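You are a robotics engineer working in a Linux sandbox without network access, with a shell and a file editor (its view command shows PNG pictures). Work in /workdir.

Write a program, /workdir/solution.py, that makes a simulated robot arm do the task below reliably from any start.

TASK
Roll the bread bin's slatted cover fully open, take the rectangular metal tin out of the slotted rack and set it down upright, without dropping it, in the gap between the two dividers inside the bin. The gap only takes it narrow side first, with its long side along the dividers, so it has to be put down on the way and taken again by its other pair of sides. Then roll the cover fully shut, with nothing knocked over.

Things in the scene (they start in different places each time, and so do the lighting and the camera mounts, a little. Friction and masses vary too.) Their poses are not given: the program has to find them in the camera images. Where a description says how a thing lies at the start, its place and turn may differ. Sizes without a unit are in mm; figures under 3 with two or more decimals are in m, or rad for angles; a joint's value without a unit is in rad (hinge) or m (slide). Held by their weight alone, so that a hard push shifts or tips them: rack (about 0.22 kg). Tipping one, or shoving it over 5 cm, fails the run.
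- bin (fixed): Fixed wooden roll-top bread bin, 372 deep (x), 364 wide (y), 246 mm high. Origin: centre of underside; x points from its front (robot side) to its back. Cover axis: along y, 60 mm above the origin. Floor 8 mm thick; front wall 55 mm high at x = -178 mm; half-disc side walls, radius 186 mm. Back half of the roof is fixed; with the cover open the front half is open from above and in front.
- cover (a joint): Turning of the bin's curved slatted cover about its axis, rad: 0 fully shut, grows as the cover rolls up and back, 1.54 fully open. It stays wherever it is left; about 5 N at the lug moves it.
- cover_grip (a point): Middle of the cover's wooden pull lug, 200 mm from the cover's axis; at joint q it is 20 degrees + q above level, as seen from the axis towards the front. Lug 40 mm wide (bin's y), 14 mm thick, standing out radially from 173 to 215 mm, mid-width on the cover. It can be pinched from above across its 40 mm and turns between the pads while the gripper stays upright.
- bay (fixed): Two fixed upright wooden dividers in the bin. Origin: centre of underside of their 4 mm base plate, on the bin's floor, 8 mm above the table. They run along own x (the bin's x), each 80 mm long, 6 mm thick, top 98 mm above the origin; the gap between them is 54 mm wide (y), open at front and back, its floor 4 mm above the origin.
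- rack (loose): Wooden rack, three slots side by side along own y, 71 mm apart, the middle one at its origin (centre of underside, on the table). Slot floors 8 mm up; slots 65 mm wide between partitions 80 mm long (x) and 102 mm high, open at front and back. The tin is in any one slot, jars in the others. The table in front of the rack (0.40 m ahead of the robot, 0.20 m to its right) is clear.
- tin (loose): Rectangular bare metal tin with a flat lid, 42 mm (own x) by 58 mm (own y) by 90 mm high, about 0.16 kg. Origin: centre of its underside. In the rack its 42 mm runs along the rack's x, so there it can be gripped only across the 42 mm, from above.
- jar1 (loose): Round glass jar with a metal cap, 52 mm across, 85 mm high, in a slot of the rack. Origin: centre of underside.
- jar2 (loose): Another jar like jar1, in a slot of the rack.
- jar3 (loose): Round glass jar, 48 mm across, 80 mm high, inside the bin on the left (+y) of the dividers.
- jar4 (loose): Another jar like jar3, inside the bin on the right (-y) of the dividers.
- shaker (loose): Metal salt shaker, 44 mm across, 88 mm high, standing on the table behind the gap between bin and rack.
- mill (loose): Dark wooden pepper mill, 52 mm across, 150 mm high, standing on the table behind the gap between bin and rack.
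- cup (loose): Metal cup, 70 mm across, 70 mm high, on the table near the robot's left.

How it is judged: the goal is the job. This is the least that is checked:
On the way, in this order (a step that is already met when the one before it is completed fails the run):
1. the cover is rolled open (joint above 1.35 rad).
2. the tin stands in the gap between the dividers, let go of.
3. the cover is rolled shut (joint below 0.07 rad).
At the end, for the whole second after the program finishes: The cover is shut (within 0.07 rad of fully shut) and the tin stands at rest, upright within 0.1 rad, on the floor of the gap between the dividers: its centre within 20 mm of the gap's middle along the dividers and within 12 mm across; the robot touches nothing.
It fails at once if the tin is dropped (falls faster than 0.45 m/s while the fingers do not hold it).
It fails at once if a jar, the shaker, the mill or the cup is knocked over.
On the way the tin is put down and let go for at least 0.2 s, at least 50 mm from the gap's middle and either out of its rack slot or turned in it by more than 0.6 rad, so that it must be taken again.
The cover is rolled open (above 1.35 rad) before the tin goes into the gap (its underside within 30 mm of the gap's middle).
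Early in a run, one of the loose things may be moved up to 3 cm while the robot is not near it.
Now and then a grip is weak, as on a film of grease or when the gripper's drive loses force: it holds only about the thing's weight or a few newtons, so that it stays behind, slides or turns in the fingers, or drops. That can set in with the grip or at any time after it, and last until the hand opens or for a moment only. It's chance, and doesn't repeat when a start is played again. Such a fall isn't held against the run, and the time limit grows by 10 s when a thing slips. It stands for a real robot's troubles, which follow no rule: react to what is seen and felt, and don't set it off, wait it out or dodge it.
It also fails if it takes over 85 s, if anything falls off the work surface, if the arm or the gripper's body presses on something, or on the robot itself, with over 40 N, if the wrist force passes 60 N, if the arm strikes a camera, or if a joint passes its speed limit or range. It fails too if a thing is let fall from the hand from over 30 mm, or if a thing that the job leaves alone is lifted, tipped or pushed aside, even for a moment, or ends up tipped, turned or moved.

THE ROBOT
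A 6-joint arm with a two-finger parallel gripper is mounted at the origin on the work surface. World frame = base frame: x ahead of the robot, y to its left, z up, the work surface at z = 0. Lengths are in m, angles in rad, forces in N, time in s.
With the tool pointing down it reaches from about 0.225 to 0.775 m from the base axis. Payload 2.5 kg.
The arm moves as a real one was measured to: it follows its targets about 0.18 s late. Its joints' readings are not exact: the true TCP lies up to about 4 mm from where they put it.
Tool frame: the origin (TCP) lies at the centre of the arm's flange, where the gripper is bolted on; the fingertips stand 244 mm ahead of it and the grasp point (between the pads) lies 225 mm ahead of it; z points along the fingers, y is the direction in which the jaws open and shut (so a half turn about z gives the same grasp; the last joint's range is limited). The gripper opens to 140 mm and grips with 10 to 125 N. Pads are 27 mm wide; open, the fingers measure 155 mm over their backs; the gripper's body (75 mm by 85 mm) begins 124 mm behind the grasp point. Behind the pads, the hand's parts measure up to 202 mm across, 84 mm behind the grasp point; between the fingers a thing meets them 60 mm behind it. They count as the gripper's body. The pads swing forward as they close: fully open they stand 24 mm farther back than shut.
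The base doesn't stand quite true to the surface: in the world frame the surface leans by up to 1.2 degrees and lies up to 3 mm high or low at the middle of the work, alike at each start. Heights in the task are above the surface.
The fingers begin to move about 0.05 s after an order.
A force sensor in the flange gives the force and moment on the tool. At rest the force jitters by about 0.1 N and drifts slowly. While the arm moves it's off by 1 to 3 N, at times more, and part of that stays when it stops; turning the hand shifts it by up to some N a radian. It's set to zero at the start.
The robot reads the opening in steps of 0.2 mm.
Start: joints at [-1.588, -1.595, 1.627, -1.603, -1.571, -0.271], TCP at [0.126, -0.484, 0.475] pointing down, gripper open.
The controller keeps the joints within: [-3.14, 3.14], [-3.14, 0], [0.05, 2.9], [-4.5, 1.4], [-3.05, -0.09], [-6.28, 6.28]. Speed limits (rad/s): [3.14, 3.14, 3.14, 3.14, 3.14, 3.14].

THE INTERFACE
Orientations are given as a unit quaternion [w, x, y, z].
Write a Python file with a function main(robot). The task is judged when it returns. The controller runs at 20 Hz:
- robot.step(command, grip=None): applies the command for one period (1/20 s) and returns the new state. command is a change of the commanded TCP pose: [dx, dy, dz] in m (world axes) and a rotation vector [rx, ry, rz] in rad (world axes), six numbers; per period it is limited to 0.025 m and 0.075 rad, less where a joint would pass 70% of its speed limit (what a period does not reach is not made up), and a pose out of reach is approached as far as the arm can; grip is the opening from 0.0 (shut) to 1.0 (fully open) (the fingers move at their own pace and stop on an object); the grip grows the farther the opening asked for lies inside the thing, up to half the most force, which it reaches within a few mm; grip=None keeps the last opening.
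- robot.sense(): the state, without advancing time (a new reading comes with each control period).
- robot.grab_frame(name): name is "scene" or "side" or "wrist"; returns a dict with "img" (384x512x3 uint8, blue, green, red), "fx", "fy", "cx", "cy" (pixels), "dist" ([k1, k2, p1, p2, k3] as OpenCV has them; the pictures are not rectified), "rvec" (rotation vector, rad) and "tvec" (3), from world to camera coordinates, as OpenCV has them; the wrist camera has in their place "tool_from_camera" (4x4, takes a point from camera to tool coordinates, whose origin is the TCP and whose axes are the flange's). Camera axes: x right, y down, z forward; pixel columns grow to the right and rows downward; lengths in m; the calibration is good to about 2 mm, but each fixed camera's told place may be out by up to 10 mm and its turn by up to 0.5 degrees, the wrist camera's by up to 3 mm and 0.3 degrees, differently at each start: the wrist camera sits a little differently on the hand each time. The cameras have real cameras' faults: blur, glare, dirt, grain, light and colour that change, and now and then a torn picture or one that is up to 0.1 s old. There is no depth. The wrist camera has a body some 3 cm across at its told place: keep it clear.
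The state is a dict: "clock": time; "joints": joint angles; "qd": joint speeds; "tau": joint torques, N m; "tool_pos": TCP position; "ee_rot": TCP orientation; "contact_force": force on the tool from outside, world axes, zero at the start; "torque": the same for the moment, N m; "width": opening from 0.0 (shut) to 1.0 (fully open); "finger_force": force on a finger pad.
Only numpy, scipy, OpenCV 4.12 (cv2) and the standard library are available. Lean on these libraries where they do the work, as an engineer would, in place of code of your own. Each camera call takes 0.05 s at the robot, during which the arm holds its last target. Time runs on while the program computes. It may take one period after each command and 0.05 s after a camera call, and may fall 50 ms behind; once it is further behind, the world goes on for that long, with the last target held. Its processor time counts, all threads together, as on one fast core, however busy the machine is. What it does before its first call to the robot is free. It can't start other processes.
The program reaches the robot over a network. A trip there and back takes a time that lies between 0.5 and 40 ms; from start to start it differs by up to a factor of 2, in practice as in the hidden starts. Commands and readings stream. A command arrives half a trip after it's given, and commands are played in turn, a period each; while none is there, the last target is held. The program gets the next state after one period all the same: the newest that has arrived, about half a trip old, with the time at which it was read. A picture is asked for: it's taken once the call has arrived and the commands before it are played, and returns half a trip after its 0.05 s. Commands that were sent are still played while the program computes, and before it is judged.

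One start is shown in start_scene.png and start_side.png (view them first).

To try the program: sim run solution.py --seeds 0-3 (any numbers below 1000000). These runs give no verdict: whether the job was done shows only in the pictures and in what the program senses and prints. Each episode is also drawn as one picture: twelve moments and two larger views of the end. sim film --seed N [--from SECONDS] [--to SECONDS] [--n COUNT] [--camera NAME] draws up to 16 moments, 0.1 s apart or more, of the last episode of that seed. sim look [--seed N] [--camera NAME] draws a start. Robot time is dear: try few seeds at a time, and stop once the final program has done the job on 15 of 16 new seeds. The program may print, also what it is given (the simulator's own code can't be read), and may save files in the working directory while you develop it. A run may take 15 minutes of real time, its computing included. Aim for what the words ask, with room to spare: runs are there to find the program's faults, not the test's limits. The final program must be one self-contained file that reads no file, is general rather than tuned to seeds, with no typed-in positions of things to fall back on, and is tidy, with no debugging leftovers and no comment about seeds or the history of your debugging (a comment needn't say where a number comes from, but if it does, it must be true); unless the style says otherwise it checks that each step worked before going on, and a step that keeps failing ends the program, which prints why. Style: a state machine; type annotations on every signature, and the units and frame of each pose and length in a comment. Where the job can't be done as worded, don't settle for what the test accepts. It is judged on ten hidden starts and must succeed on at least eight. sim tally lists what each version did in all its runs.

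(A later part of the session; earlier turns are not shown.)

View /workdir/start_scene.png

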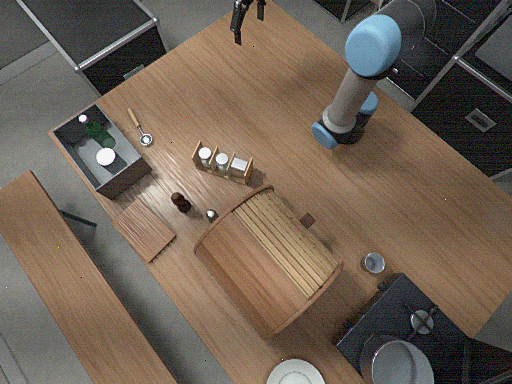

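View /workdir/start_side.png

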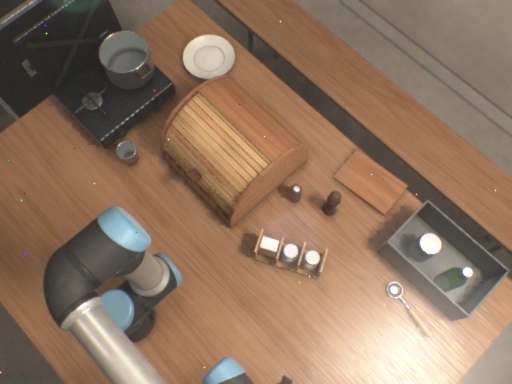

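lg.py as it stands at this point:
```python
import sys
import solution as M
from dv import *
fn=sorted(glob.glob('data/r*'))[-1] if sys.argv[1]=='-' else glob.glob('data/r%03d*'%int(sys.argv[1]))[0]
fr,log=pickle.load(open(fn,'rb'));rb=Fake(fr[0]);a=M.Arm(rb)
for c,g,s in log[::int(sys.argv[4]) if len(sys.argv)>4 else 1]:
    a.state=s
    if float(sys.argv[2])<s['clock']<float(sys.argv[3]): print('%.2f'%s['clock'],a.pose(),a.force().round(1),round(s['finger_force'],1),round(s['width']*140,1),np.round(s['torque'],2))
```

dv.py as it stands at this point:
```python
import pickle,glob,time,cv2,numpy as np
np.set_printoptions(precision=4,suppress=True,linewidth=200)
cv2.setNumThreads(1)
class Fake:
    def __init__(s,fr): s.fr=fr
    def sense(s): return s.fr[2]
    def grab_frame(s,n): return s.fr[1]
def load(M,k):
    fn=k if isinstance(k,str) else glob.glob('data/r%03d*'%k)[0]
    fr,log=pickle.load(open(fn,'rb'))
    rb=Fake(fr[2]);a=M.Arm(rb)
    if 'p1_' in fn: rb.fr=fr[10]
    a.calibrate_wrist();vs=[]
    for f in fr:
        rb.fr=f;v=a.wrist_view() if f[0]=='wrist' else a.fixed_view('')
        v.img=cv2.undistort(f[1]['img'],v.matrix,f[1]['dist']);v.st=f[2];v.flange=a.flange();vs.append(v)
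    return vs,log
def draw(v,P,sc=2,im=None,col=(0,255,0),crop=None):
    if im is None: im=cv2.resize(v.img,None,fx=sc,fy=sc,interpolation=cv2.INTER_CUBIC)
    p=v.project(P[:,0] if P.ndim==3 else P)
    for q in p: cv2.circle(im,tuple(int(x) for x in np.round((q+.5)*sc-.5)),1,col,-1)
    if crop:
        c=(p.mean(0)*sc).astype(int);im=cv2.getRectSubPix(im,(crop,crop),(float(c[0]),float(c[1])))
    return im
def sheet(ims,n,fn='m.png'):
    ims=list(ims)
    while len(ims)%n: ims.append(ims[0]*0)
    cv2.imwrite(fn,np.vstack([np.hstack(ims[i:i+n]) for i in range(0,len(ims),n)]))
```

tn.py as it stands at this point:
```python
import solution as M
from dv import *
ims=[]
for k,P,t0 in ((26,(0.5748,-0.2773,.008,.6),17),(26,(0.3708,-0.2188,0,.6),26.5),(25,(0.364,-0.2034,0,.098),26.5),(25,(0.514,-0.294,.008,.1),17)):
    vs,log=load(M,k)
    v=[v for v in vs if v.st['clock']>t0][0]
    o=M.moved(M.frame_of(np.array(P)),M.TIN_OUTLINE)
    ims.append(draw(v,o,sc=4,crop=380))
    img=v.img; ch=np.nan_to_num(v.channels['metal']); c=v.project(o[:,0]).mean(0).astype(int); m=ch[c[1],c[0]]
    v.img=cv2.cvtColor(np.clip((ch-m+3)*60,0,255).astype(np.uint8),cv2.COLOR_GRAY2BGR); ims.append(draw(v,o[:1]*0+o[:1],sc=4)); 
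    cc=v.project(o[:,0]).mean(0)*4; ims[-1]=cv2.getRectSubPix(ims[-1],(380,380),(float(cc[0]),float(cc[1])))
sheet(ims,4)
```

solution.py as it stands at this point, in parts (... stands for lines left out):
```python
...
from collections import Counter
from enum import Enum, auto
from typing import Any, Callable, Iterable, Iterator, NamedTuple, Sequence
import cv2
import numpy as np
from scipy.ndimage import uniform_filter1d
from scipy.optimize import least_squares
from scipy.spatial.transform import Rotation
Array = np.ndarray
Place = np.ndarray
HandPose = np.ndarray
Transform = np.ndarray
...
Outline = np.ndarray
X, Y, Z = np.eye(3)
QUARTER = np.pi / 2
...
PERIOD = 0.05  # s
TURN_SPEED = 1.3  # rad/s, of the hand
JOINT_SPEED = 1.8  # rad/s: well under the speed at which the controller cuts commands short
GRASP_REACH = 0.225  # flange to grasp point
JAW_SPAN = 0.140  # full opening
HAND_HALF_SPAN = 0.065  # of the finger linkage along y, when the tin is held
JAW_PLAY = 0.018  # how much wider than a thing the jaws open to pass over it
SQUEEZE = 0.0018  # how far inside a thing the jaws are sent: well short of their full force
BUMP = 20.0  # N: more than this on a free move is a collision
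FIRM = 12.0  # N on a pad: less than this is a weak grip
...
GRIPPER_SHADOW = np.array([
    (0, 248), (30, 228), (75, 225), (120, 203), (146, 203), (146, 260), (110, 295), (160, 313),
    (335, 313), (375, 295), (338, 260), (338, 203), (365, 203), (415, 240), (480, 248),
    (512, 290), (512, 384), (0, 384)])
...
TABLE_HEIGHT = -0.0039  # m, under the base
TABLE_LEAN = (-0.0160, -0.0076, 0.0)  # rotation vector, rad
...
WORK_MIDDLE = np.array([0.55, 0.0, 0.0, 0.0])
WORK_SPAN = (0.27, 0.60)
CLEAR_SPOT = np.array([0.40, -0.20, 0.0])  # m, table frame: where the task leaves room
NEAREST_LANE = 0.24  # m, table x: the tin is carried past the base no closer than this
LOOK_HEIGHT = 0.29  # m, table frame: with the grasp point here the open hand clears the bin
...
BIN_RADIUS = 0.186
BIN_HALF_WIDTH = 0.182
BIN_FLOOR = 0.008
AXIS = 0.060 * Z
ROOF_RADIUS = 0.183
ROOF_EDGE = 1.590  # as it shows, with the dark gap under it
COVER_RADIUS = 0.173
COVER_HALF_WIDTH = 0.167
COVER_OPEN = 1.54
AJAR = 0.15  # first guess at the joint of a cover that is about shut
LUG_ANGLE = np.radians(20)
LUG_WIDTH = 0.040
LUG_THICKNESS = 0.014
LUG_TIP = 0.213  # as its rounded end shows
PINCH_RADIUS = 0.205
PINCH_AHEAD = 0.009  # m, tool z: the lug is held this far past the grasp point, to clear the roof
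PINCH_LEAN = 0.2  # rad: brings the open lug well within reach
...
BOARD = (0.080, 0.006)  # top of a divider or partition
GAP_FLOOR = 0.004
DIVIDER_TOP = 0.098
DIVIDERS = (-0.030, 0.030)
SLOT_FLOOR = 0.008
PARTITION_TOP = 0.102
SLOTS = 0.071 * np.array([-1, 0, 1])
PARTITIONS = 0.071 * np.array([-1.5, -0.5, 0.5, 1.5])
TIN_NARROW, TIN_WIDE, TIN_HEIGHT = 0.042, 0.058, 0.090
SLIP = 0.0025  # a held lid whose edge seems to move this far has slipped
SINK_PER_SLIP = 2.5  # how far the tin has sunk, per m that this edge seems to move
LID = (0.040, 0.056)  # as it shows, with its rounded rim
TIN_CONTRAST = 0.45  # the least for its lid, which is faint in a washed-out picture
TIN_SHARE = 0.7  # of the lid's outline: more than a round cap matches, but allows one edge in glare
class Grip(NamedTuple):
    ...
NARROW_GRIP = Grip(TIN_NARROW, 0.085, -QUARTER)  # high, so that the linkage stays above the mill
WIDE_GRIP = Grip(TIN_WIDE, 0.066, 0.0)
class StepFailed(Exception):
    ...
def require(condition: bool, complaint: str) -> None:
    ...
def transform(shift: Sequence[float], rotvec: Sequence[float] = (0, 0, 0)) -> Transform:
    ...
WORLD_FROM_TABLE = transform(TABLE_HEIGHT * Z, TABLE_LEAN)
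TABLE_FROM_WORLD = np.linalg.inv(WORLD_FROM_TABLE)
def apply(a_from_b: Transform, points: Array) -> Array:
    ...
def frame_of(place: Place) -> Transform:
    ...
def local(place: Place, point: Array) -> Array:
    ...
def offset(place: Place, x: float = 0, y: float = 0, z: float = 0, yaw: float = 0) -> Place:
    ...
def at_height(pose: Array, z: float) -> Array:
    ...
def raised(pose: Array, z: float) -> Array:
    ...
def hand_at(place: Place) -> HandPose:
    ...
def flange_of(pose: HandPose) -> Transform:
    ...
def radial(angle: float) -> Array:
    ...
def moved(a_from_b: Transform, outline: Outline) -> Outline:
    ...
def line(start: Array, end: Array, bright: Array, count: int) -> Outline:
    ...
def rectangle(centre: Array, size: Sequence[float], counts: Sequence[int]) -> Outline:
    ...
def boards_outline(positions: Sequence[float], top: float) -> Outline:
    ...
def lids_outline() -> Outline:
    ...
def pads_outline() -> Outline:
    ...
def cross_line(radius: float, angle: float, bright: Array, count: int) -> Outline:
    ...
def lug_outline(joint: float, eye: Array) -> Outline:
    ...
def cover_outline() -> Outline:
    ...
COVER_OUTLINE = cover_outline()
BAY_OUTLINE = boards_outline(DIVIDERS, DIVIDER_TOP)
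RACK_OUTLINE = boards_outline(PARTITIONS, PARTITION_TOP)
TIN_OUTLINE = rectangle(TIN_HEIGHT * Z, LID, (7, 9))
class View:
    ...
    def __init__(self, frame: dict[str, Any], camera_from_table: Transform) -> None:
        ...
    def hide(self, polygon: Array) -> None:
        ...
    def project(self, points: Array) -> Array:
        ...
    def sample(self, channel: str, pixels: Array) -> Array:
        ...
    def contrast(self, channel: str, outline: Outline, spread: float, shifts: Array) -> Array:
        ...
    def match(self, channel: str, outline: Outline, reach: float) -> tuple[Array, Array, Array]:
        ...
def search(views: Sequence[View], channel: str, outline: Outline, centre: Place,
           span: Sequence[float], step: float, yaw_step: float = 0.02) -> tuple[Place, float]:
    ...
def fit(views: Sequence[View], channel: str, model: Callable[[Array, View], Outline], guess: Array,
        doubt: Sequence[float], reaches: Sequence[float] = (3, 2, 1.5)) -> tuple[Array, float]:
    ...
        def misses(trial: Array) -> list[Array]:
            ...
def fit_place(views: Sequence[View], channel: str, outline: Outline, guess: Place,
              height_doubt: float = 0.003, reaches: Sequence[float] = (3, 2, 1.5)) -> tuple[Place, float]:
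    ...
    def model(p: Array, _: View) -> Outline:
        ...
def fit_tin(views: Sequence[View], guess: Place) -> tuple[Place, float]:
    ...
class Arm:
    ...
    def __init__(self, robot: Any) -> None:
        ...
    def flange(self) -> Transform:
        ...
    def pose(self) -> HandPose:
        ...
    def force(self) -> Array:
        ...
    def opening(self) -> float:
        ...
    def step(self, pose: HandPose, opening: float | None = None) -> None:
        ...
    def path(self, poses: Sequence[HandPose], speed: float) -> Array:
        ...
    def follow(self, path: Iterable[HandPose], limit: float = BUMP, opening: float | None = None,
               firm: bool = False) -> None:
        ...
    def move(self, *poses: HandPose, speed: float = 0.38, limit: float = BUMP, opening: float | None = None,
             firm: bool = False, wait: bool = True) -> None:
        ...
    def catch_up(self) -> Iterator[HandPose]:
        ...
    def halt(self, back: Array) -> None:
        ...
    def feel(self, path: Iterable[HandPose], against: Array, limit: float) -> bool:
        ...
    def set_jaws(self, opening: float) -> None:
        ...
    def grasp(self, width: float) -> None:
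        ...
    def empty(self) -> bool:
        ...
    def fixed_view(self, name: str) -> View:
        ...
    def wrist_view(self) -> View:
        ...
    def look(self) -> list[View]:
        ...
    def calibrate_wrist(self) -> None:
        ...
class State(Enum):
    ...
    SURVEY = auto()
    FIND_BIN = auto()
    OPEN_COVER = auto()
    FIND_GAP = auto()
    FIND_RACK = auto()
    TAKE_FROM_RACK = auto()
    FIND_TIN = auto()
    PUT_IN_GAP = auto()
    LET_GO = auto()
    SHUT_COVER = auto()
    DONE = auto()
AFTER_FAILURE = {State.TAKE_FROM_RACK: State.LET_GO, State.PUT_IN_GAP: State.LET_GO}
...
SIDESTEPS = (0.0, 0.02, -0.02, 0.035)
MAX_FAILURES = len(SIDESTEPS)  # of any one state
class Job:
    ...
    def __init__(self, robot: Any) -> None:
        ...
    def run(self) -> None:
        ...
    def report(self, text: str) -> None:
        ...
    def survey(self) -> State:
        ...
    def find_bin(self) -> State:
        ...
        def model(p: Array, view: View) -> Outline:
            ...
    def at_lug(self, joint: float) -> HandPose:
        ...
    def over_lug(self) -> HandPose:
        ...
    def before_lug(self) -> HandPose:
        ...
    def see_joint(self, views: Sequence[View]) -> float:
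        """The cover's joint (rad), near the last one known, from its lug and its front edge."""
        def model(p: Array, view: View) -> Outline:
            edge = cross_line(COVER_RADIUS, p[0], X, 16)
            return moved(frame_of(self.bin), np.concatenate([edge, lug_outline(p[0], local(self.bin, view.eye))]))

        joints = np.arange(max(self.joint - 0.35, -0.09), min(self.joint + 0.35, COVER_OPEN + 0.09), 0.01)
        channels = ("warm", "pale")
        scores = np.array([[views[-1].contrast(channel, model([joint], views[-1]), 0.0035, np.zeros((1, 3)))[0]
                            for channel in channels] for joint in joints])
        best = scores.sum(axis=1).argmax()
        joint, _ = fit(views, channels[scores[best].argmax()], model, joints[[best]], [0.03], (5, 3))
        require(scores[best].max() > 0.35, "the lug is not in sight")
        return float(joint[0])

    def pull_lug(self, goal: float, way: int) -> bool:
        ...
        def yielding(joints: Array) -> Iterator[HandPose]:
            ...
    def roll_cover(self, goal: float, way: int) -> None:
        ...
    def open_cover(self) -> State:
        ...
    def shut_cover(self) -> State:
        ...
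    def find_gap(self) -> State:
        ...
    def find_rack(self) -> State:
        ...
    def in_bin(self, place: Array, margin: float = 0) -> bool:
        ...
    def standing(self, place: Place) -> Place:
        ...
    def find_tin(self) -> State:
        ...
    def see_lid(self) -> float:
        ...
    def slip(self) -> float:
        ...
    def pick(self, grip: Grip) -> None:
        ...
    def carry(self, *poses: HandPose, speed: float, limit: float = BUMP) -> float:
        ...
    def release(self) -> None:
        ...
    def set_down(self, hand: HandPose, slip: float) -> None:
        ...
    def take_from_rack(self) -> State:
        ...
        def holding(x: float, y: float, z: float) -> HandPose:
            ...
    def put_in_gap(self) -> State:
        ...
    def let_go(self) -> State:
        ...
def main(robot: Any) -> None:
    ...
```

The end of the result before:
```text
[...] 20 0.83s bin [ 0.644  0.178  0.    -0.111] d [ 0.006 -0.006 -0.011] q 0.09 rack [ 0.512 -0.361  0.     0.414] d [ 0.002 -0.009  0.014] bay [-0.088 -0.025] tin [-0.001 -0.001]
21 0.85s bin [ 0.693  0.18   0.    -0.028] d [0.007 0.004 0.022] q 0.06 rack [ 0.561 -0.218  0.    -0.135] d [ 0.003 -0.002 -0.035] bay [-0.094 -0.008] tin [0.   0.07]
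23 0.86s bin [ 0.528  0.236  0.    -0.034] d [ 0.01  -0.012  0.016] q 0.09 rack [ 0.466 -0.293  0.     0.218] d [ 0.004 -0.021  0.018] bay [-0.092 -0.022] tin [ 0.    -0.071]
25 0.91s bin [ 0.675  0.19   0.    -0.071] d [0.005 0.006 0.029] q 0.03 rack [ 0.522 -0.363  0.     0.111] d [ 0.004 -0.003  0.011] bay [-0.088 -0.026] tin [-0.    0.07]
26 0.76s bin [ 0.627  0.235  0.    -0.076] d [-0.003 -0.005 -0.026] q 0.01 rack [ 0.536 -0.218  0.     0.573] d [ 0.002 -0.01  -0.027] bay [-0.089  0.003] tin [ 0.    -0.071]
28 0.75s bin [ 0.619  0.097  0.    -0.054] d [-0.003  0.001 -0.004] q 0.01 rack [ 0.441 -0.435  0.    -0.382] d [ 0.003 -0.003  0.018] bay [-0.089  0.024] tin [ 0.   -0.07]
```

```bash
cd /workdir && md5sum solution.py && sim run solution.py --seeds 400-407 > v400.txt; grep -v "s  [A-Z_]*$\|printed:" v400.txt
```

```text
c4d46a4774c6a279ebdd7ee89edda520  solution.py
seed 400: ran (41.61 s, 2.13 s of it while the program computed)
  peaks (forces smoothed over 0.04 s; joint_speed as a share of its limit): {'wrist_N': 14.96, 'joint_speed': 0.58}
     35.6 s  FIND_TIN failed: no upright tin is in sight
     37.0 s  FIND_TIN failed: no upright tin is in sight
     38.5 s  FIND_TIN failed: no upright tin is in sight
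     40.0 s  FIND_TIN failed: no upright tin is in sight
     40.0 s  giving up: FIND_TIN failed 4 times
seed 401: ran (45.26 s, 0.68 s of it while the program computed)
  peaks (forces smoothed over 0.04 s; joint_speed as a share of its limit): {'wrist_N': 16.6, 'joint_speed': 0.57}
     44.0 s  done: the tin stands in the gap and the cover is shut
seed 402: ran (45.86 s, 0.72 s of it while the program computed)
  peaks (forces smoothed over 0.04 s; joint_speed as a share of its limit): {'wrist_N': 19.72, 'joint_speed': 0.58}
     44.6 s  done: the tin stands in the gap and the cover is shut
seed 403: ran (44.78 s, 0.79 s of it while the program computed)
  peaks (forces smoothed over 0.04 s; joint_speed as a share of its limit): {'wrist_N': 16.26, 'joint_speed': 0.54}
     43.5 s  done: the tin stands in the gap and the cover is shut
seed 404: ran (45.68 s, 0.73 s of it while the program computed)
  peaks (forces smoothed over 0.04 s; joint_speed as a share of its limit): {'wrist_N': 26.29, 'joint_speed': 0.57}
     22.4 s  TAKE_FROM_RACK failed: the tin has slipped in the fingers
     44.4 s  done: the tin stands in the gap and the cover is shut
seed 405: ran (46.03 s, 0.81 s of it while the program computed)
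  peaks (forces smoothed over 0.04 s; joint_speed as a share of its limit): {'wrist_N': 16.94, 'joint_speed': 0.52}
     44.7 s  done: the tin stands in the gap and the cover is shut
seed 406: ran (53.88 s, 0.66 s of it while the program computed)
  peaks (forces smoothed over 0.04 s; joint_speed as a share of its limit): {'wrist_N': 18.82, 'joint_speed': 0.52}
     28.3 s  PUT_IN_GAP failed: the grip has gone weak
     48.3 s  SHUT_COVER failed: the lug is not in sight
     52.6 s  done: the tin stands in the gap and the cover is shut
seed 407: ran (51.69 s, 1.81 s of it while the program computed)
  peaks (forces smoothed over 0.04 s; joint_speed as a share of its limit): {'wrist_N': 17.24, 'joint_speed': 0.58}
     26.2 s  FIND_TIN failed: no upright tin is in sight
     27.5 s  FIND_TIN failed: no upright tin is in sight
     29.0 s  FIND_TIN failed: no upright tin is in sight
     50.4 s  done: the tin stands in the gap and the cover is shut
seed 400 drawn, picture: /workdir/pics/film_65_400.png
seed 401 drawn, picture: /workdir/pics/film_65_401.png
seed 402 drawn, picture: /workdir/pics/film_65_402.png
seed 403 drawn, picture: /workdir/pics/film_65_403.png
seed 404 drawn, picture: /workdir/pics/film_65_404.png
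seed 405 drawn, picture: /workdir/pics/film_65_405.png
seed 406 drawn, picture: /workdir/pics/film_65_406.png
seed 407 drawn, picture: /workdir/pics/film_65_407.png
8 run
```

```bash
cd /workdir && sim film --seed 400 --from 29 --to 40 --n 12 --camera wrist; sim film --seed 407 --from 22 --to 31 --n 12 --camera wrist;  sim film --seed 406 --from 45 --to 53.5 --n 12 --camera wrist; sim film --seed 404 --from 18.5 --to 26 --n 12 --camera wrist
```

View /workdir/pics/part_4_400.png

View /workdir/pics/part_5_407.png

View /workdir/pics/part_6_406.png

View /workdir/pics/part_7_404.png

```text
picture: /workdir/pics/part_4_400.png
picture: /workdir/pics/part_5_407.png
picture: /workdir/pics/part_6_406.png
picture: /workdir/pics/part_7_404.png
```

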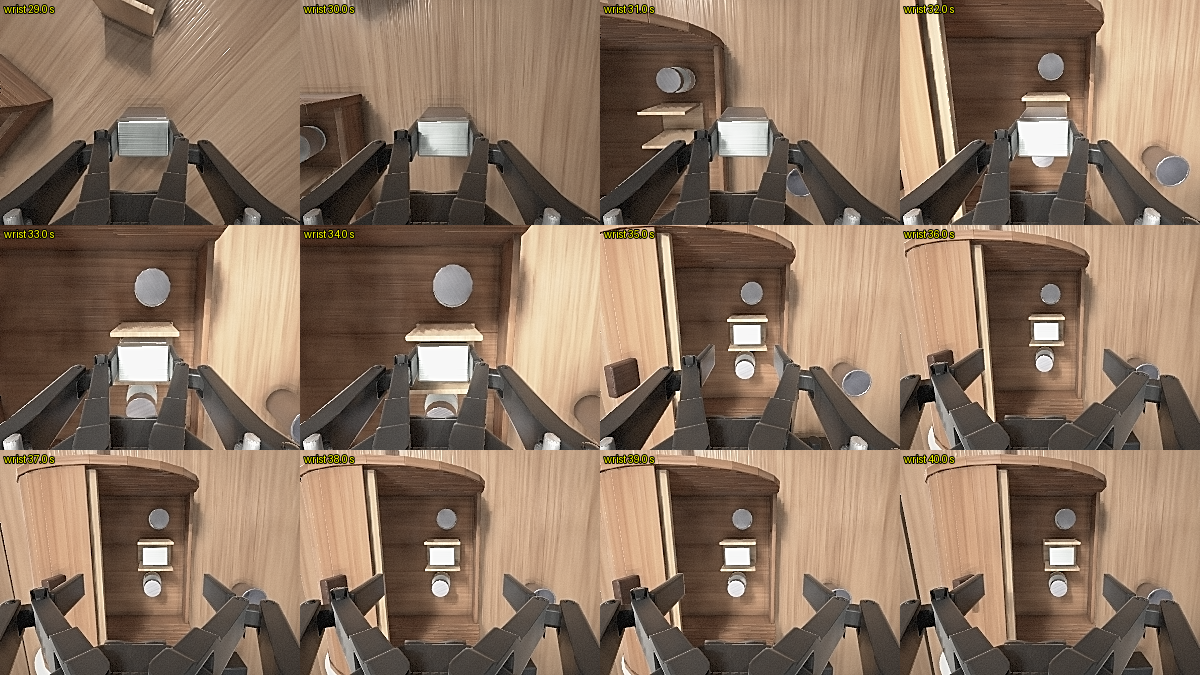

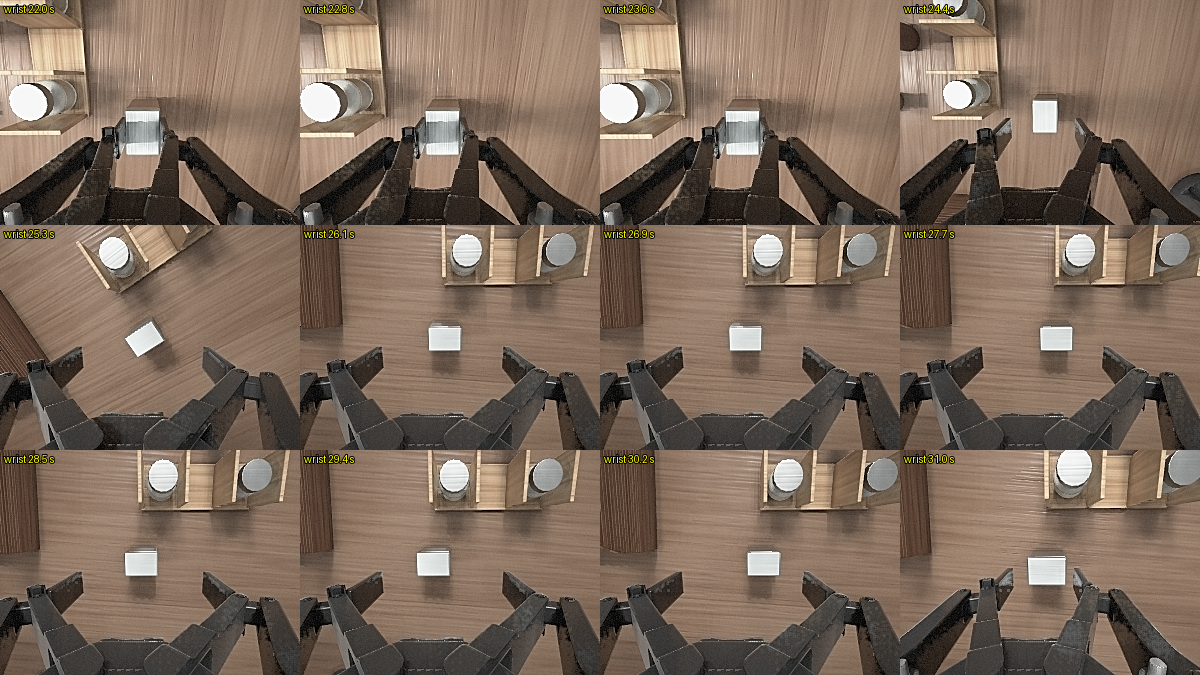

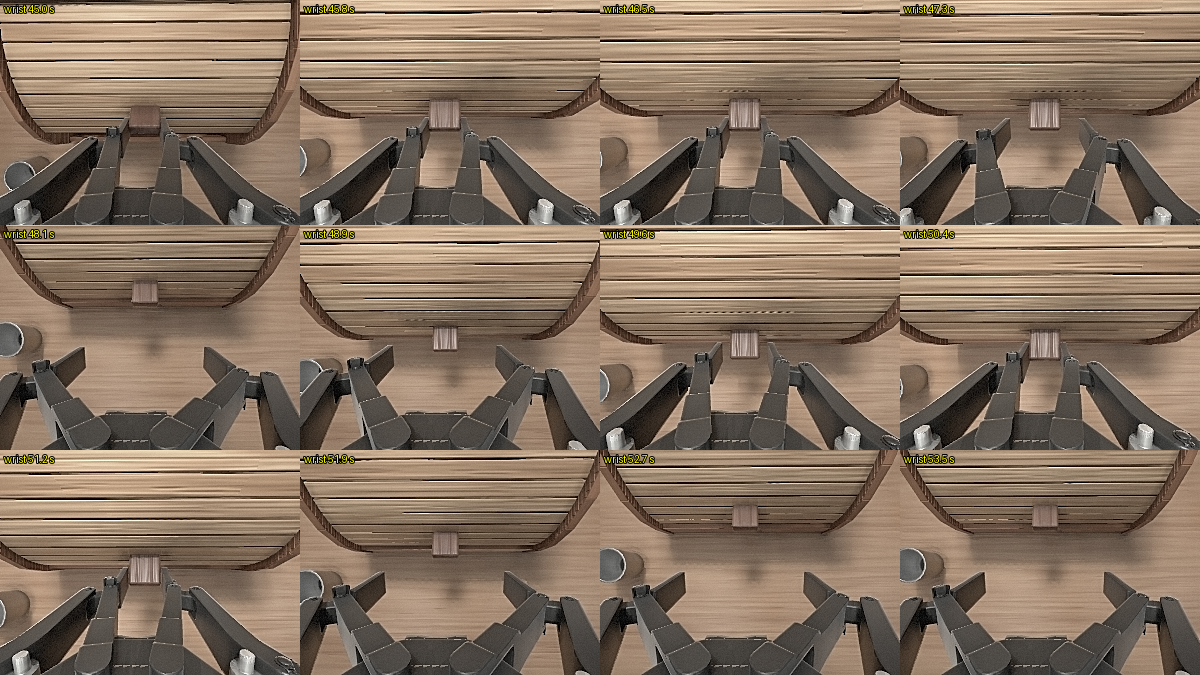

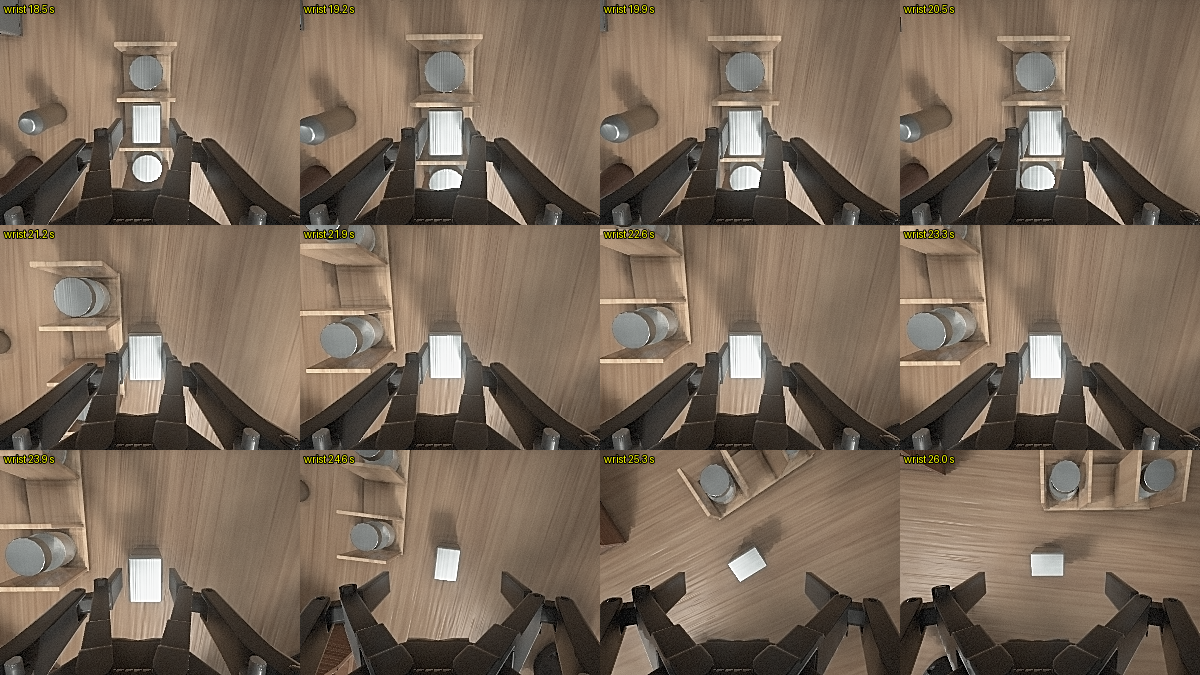

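```bash
cd /workdir && sed -e 's/^        require(scores\[best\].max() > 0.35/        print("   lug", scores[best].round(2), joint.round(3))\n&/' solution.py | cat - rec.py > dev.py && cat >> dev.py <<'EOF'
_ft=fit_tin; _se=search
def fit_tin(v,g):
    r=_ft(v,g); print('  fit_tin',g,r); return r
def search(v,c,o,*a,**k):
    r=_se(v,c,o,*a,**k)
    if o is TIN_OUTLINE: print('  search',r[1])
    return r
EOF
sim run dev.py --seeds 400,406,407
```

```text
seed 400: ran (52.0 s, 2.62 s of it while the program computed)
  peaks (forces smoothed over 0.04 s; joint_speed as a share of its limit): {'wrist_N': 14.26, 'joint_speed': 0.58}
  printed:
      0.0 s  SURVEY
      0.0 s  FIND_BIN
       lug [0.83 0.56] [0.259]
      5.6 s  OPEN_COVER
       lug [0.84 0.11] [1.545]
     12.9 s  FIND_GAP
     14.9 s  FIND_RACK
      search 0.4322754740715027
      search 0.540195643901825
      search 0.975753664970398
      fit_tin [ 0.4524 -0.1631  0.008   0.2688] (array([ 0.4522, -0.164 ,  0.008 ,  0.3013]), 1.0)
     16.9 s  TAKE_FROM_RACK
     19.1 s  TAKE_FROM_RACK failed: the grip has gone weak
     19.1 s  LET_GO
     20.1 s  FIND_TIN
     20.9 s  FIND_RACK
      search 0.40026038885116577
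      search 0.5403557419776917
      search 0.9785375595092773
      fit_tin [ 0.4514 -0.1655  0.008   0.325 ] (array([ 0.4515, -0.1651,  0.008 ,  0.3134]), 1.0)
     21.9 s  TAKE_FROM_RACK
     24.1 s  TAKE_FROM_RACK failed: the grip has gone weak
     24.1 s  LET_GO
     25.1 s  FIND_TIN
     25.9 s  FIND_RACK
      search 0.42431071400642395
      search 0.5518641471862793
      search 0.9795173406600952
      fit_tin [ 0.4512 -0.1656  0.008   0.3214] (array([ 0.4504, -0.1655,  0.008 ,  0.3218]), 1.0)
     26.9 s  TAKE_FROM_RACK
     33.0 s  FIND_TIN
      search 0.9907147288322449
      fit_tin [ 0.3248 -0.2229  0.      0.3214] (array([ 0.3254, -0.2234,  0.    ,  0.3286]), 1.0)
     35.4 s  PUT_IN_GAP
     44.4 s  FIND_TIN
      search 0.427087664604187
      fit_tin [ 0.5623  0.1978  0.012  -1.5978] (array([ 0.563 ,  0.1971,  0.012 , -1.5714]), 0.3125)
      search 0.46878769993782043
      fit_tin [ 0.5701  0.2657  0.008  -0.0778] (array([ 0.5695,  0.2663,  0.008 , -0.1133]), 0.5)
     45.8 s  FIND_TIN failed: no upright tin is in sight
     45.8 s  FIND_TIN
      search 0.4929302930831909
      fit_tin [ 0.5643  0.1978  0.012  -1.5978] (array([ 0.5635,  0.1973,  0.012 , -1.5834]), 0.53125)
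      search 0.5042873024940491
      fit_tin [ 0.5721  0.2656  0.008  -3.1178] (array([ 0.5715,  0.2656,  0.008 , -3.1337]), 0.53125)
     47.2 s  FIND_TIN failed: no upright tin is in sight
     47.2 s  FIND_TIN
      search 0.5083633661270142
      fit_tin [ 0.5623  0.1978  0.012  -1.5978] (array([ 0.5628,  0.1979,  0.012 , -1.5885]), 0.5)
      search 0.5083633661270142
      fit_tin [ 0.5623  0.1978  0.012  -1.5978] (array([ 0.5628,  0.1979,  0.012 , -1.5885]), 0.5)
     48.7 s  FIND_TIN failed: no upright tin is in sight
     48.7 s  FIND_TIN
      search 0.5693541765213013
      fit_tin [ 0.5643  0.1978  0.012  -1.5978] (array([ 0.5637,  0.1973,  0.012 , -1.5921]), 0.65625)
      search 0.5693541765213013
      fit_tin [ 0.5643  0.1978  0.012  -1.5978] (array([ 0.5637,  0.1973,  0.012 , -1.5921]), 0.65625)
     50.2 s  FIND_TIN failed: no upright tin is in sight
     50.2 s  giving up: FIND_TIN failed 4 times
    data/r031_351927.pkl
seed 406: ran (46.52 s, 0.94 s of it while the program computed)
  peaks (forces smoothed over 0.04 s; joint_speed as a share of its limit): {'wrist_N': 19.31, 'joint_speed': 0.52}
  printed:
      0.0 s  SURVEY
      0.0 s  FIND_BIN
       lug [0.51 0.34] [0.142]
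      5.4 s  OPEN_COVER
       lug [0.81 0.09] [1.551]
     13.3 s  FIND_GAP
     15.3 s  FIND_RACK
      search 0.5878726243972778
      search 0.9920175671577454
      search 0.508335292339325
      fit_tin [ 0.4891 -0.4124  0.008   0.0035] (array([ 0.4889, -0.4126,  0.008 ,  0.0267]), 1.0)
     17.4 s  TAKE_FROM_RACK
     24.3 s  FIND_TIN
      search 0.974926233291626
      fit_tin [ 0.3484 -0.2003  0.      0.0536] (array([ 0.349 , -0.2006,  0.    ,  0.0279]), 0.96875)
     26.7 s  PUT_IN_GAP
     35.4 s  FIND_TIN
      search 0.9864410161972046
      fit_tin [ 0.5164  0.116   0.012  -1.5154] (array([ 0.5169,  0.1159,  0.012 , -1.5499]), 1.0)
     36.8 s  SHUT_COVER
       lug [0.4  0.15] [0.008]
     45.2 s  done: the tin stands in the gap and the cover is shut
    data/r029_426697.pkl
seed 407: ran (52.4 s, 1.27 s of it while the program computed)
  peaks (forces smoothed over 0.04 s; joint_speed as a share of its limit): {'wrist_N': 16.99, 'joint_speed': 0.58}
  printed:
      0.0 s  SURVEY
      0.0 s  FIND_BIN
       lug [0.7  0.41] [0.23]
      5.6 s  OPEN_COVER
       lug [0.34 0.49] [1.497]
     13.4 s  FIND_GAP
     15.4 s  FIND_RACK
      search 0.4502273201942444
      search 0.9764080047607422
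      search 0.5056615471839905
      fit_tin [ 0.5277 -0.297   0.008   0.0834] (array([ 0.5273, -0.2978,  0.008 ,  0.0799]), 1.0)
     17.5 s  TAKE_FROM_RACK
     23.9 s  FIND_TIN
      search 0.9835547208786011
      fit_tin [ 0.3813 -0.2016  0.      0.0834] (array([ 0.3801, -0.2014,  0.    ,  0.0918]), 0.6875)
      search 0.9835547208786011
      fit_tin [ 0.3813 -0.2016  0.      0.0834] (array([ 0.3801, -0.2014,  0.    ,  0.0918]), 0.6875)
     26.3 s  FIND_TIN failed: no upright tin is in sight
     26.3 s  FIND_TIN
      search 0.967957615852356
      fit_tin [ 0.3812 -0.1996  0.      0.1334] (array([ 0.381 , -0.2012,  0.    ,  0.1113]), 0.75)
     27.7 s  PUT_IN_GAP
     29.5 s  PUT_IN_GAP failed: the grip has gone weak
     29.5 s  LET_GO
     30.0 s  FIND_TIN
      search 0.9516647458076477
      fit_tin [ 0.3811 -0.2013  0.      0.1613] (array([ 0.3804, -0.2017,  0.    ,  0.1108]), 0.8125)
     31.3 s  PUT_IN_GAP
     40.4 s  FIND_TIN
      search 0.9880163669586182
      fit_tin [ 0.4747  0.196   0.012  -1.5643] (array([ 0.4758,  0.1962,  0.012 , -1.567 ]), 1.0)
     41.9 s  SHUT_COVER
       lug [0.8  0.18] [0.021]
     51.0 s  done: the tin stands in the gap and the cover is shut
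    data/r030_393322.pkl
seed 400 drawn, picture: /workdir/pics/film_68_400.png
seed 406 drawn, picture: /workdir/pics/film_68_406.png
seed 407 drawn, picture: /workdir/pics/film_68_407.png
3 run
```

```bash
cd /workdir && python3 lg.py 31 18.6 19.5 1; echo; python3 lg.py 31 23.6 24.4 1; echo; python3 lg.py 31 28.6 29.3 1; echo; python3 lg.py 30 29.0 29.9 1; cat > tn.py <<'EOF'
import solution as M
from dv import *
ims=[]
for k,P,t0 in ((31,(0.563,0.1974,.012,-1.59),45),(31,(0.563,0.1974,.012,-1.59),49.2),(30,(0.3801,-0.2014,0,.09),25.5),(30,(0.3801,-0.2014,0,.09),26.6)):
    vs,log=load(M,k)
    v=[v for v in vs if v.st['clock']>t0][0]
    o=M.moved(M.frame_of(np.array(P)),M.TIN_OUTLINE)
    ims.append(draw(v,o,sc=4,crop=380))
    img=v.img; ch=np.nan_to_num(v.channels['metal']); c=v.project(o[:,0]).mean(0).astype(int); m=ch[c[1],c[0]]
    v.img=cv2.cvtColor(np.clip((ch-m+5)*35,0,255).astype(np.uint8),cv2.COLOR_GRAY2BGR); ims.append(draw(v,o[:1]*0+o[:1],sc=4)); 
    cc=v.project(o[:,0]).mean(0)*4; ims[-1]=cv2.getRectSubPix(ims[-1],(380,380),(float(cc[0]),float(cc[1])))
vs,log=load(M,29);v=vs[-1];
def cr(i): return cv2.resize(i[70:197,185:312],(380,380),interpolation=cv2.INTER_CUBIC)
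ims.append(cr(v.img))
for c in ('warm','pale','light'):
    ch=np.nan_to_num(v.channels[c]); m=ch[130,250]; ims.append(cr(cv2.cvtColor(np.clip((ch-m+3)*35,0,255).astype(np.uint8),cv2.COLOR_GRAY2BGR)))
sheet(ims,4)
EOF
python3 tn.py
```

View /workdir/m.png

```text
18.64 [ 0.4522 -0.164   0.0931 -1.252  -0.    ] [ 1.  -0.7  0.2] 0.0 50.1 [ 0.02 -0.    0.01]
18.69 [ 0.4522 -0.164   0.0931 -1.252   0.0001] [-1.7 -0.8  5.3] 17.6 41.3 [ 0.1   0.64 -0.02]
18.74 [ 0.4523 -0.1641  0.0932 -1.252   0.0004] [ 0.  -0.2  3.9] 23.0 41.1 [0.09 0.16 0.01]
18.79 [ 0.4523 -0.1641  0.0932 -1.2519  0.0005] [ 0.3 -0.4  3.7] 23.0 41.1 [ 0.11  0.2  -0.  ]
19.00 [ 0.4523 -0.164   0.0931 -1.252   0.0003] [ 0.9 -1.   0.7] 9.3 41.5 [-0.06 -0.1  -0.  ]
19.05 [ 0.4521 -0.1639  0.0933 -1.252  -0.0002] [ 0.4  0.1 -1.2] 8.3 41.7 [ 0.04 -0.02 -0.  ]
19.10 [ 0.4522 -0.1639  0.0937 -1.2519 -0.    ] [ 0.2 -0.3 -0.8] 8.2 41.7 [0.04 0.   0.  ]
19.15 [ 0.4523 -0.164   0.0937 -1.2519  0.0002] [-0.2 -0.3  0.2] 8.0 41.7 [0.05 0.12 0.  ]
19.20 [ 0.4523 -0.164   0.0933 -1.252   0.0004] [-0.3 -0.5  0.1] 8.0 41.7 [-0.01  0.09  0.  ]
19.25 [ 0.4523 -0.1641  0.0928 -1.252   0.0004] [ 0.  -0.4  0.5] 8.1 41.7 [0.   0.09 0.01]
19.30 [ 0.4523 -0.1641  0.0922 -1.252   0.0004] [-0.4 -0.7  0.8] 8.3 41.7 [-0.    0.1   0.03]
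19.35 [ 0.4523 -0.1641  0.0916 -1.252   0.0004] [-0.4 -0.6  1.1] 8.4 41.7 [-0.01  0.12  0.01]
19.40 [ 0.4523 -0.1641  0.091  -1.252   0.0004] [-0.4 -0.4  1.6] 8.2 41.7 [0.   0.12 0.  ]
19.45 [ 0.4523 -0.1641  0.0905 -1.252   0.0004] [-0.9 -0.9  1.8] 8.2 41.7 [0.   0.14 0.01]

23.65 [ 0.4515 -0.1651  0.0931 -1.2457 -0.    ] [ 0.5 -0.4  0.4] 0.0 50.1 [0.04 0.01 0.01]
23.70 [ 0.4515 -0.1651  0.0931 -1.2457  0.0002] [-0.5 -0.8  4.2] 17.6 41.1 [ 0.08  0.4  -0.01]
23.75 [ 0.4516 -0.1652  0.0932 -1.2457  0.0005] [ 0.1 -0.7  3.8] 23.0 41.1 [ 0.06  0.11 -0.  ]
23.80 [ 0.4516 -0.1652  0.0932 -1.2458  0.0005] [ 0.6 -0.7  3.7] 23.1 41.1 [0.07 0.14 0.01]
24.00 [ 0.4515 -0.1651  0.0931 -1.2457  0.0003] [ 1.2 -1.3  1. ] 11.8 41.5 [-0.07 -0.08 -0.  ]
24.05 [ 0.4514 -0.1649  0.0933 -1.2457 -0.0002] [ 0.9 -0.6 -0.5] 9.0 41.5 [ 0.03 -0.    0.  ]
24.10 [ 0.4514 -0.1649  0.0937 -1.2457  0.    ] [ 0.6 -0.5  0. ] 8.6 41.7 [ 0.05  0.01 -0.01]
24.15 [ 0.4515 -0.165   0.0937 -1.2457  0.0002] [ 0.3 -0.   1.5] 8.3 41.7 [ 0.06  0.14 -0.  ]
24.20 [ 0.4515 -0.1651  0.0933 -1.2457  0.0004] [ 0.6 -0.3  1.6] 8.4 41.7 [0.01 0.14 0.  ]
24.25 [ 0.4515 -0.1651  0.0928 -1.2458  0.0004] [-0.2 -0.3  1.7] 8.5 41.7 [0.   0.15 0.  ]
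24.30 [ 0.4515 -0.1652  0.0922 -1.2457  0.0004] [ 0.  -0.   1.3] 8.6 41.7 [-0.    0.14 -0.01]
24.35 [ 0.4515 -0.1652  0.0917 -1.2458  0.0005] [-0.1 -0.2  1.2] 8.7 41.7 [-0.02  0.15 -0.  ]

28.65 [ 0.4504 -0.1654  0.0931 -1.2494 -0.    ] [ 0.7 -0.2  0.4] 0.0 50.1 [ 0.03  0.   -0.01]
28.70 [ 0.4505 -0.1655  0.0931 -1.2494  0.0002] [-0.6 -0.1  3.4] 17.5 41.1 [ 0.09  0.31 -0.  ]
28.75 [ 0.4505 -0.1656  0.0932 -1.2495  0.0005] [ 0.4 -0.2  3.2] 23.0 41.1 [ 0.05  0.14 -0.  ]
28.80 [ 0.4505 -0.1656  0.0932 -1.2494  0.0005] [ 0.5 -0.1  3.3] 23.0 41.1 [ 0.06  0.16 -0.01]
29.00 [ 0.4505 -0.1656  0.0932 -1.2494  0.0005] [ 0.6 -0.2  2.9] 23.0 41.1 [ 0.04  0.11 -0.02]
29.05 [ 0.4504 -0.1653  0.0934 -1.2494 -0.    ] [ 0.2 -0.8 -1.6] 22.9 40.9 [ 0.01 -0.    0.01]
29.10 [ 0.4502 -0.1651  0.0944 -1.2494 -0.0004] [ 0.2 -1.3 -1.5] 23.0 40.9 [ 0.01 -0.    0.02]
29.15 [ 0.4501 -0.1648  0.0961 -1.2494 -0.0005] [ 0.3 -0.1 -1.5] 23.0 40.9 [ 0.01 -0.01  0.  ]
29.20 [ 0.4501 -0.1645  0.098  -1.2494 -0.0003] [ 0.5 -0.2 -1. ] 23.0 40.9 [ 0.03 -0.    0.01]
29.25 [ 0.45   -0.1643  0.0995 -1.2494 -0.0001] [ 0.3 -0.5 -1.2] 23.0 40.9 [ 0.01 -0.    0.  ]

29.02 [ 0.381  -0.2012  0.0663  0.1113 -0.0001] [5.1 3.8 0.8] 0.0 76.0 [ 0.06 -0.04 -0.01]
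29.07 [ 0.381  -0.2012  0.0662  0.1113 -0.    ] [4.7 3.7 1.1] 0.0 76.0 [ 0.07 -0.04 -0.01]
29.12 [ 0.381  -0.2012  0.0661  0.1113 -0.    ] [4.7 3.4 0.9] 0.0 66.1 [ 0.07 -0.04 -0.02]
29.18 [ 0.3811 -0.2013  0.0662  0.1113  0.0003] [5.  1.3 6. ] 26.8 57.5 [-0.4  -0.28 -0.  ]
29.23 [ 0.3811 -0.2014  0.0663  0.1113  0.0004] [3.5 4.  5.5] 31.9 57.3 [ 0.19  0.11 -0.  ]
29.27 [ 0.3811 -0.2014  0.0663  0.1113  0.0005] [3.7 3.8 5.6] 31.9 57.3 [ 0.22  0.11 -0.01]
29.48 [ 0.3811 -0.2013  0.0661  0.1113  0.0003] [4.4 3.2 1.5] 11.8 57.7 [-0.17 -0.2   0.02]
29.53 [ 0.3809 -0.2012  0.0665  0.1113 -0.0002] [ 4.5  4.4 -0.3] 10.2 57.7 [ 0.   -0.04  0.01]
29.58 [ 0.381  -0.2012  0.067   0.1113  0.    ] [ 4.2  3.7 -0.3] 10.0 57.7 [ 0.1  -0.   -0.01]
29.63 [ 0.3811 -0.2013  0.0669  0.1113  0.0002] [4.  4.  1.2] 9.6 57.7 [ 0.26  0.05 -0.01]
29.68 [ 0.3811 -0.2012  0.0664  0.1114  0.0003] [4.9 3.9 1.3] 9.7 57.7 [ 0.28 -0.01 -0.02]
29.73 [ 0.3811 -0.2013  0.0659  0.1114  0.0003] [5.1 3.6 1.8] 9.9 57.7 [ 0.27 -0.01 -0.02]
29.78 [ 0.3811 -0.2012  0.0653  0.1114  0.0004] [4.6 4.1 1.6] 10.1 57.7 [ 0.3  -0.02 -0.01]
29.83 [ 0.3811 -0.2012  0.0647  0.1114  0.0004] [4.4 4.6 1.4] 10.1 57.7 [ 0.29 -0.   -0.01]
29.88 [ 0.3811 -0.2012  0.0641  0.1114  0.0004] [4.1 4.1 1.7] 9.9 57.7 [ 0.29 -0.02 -0.01]
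```

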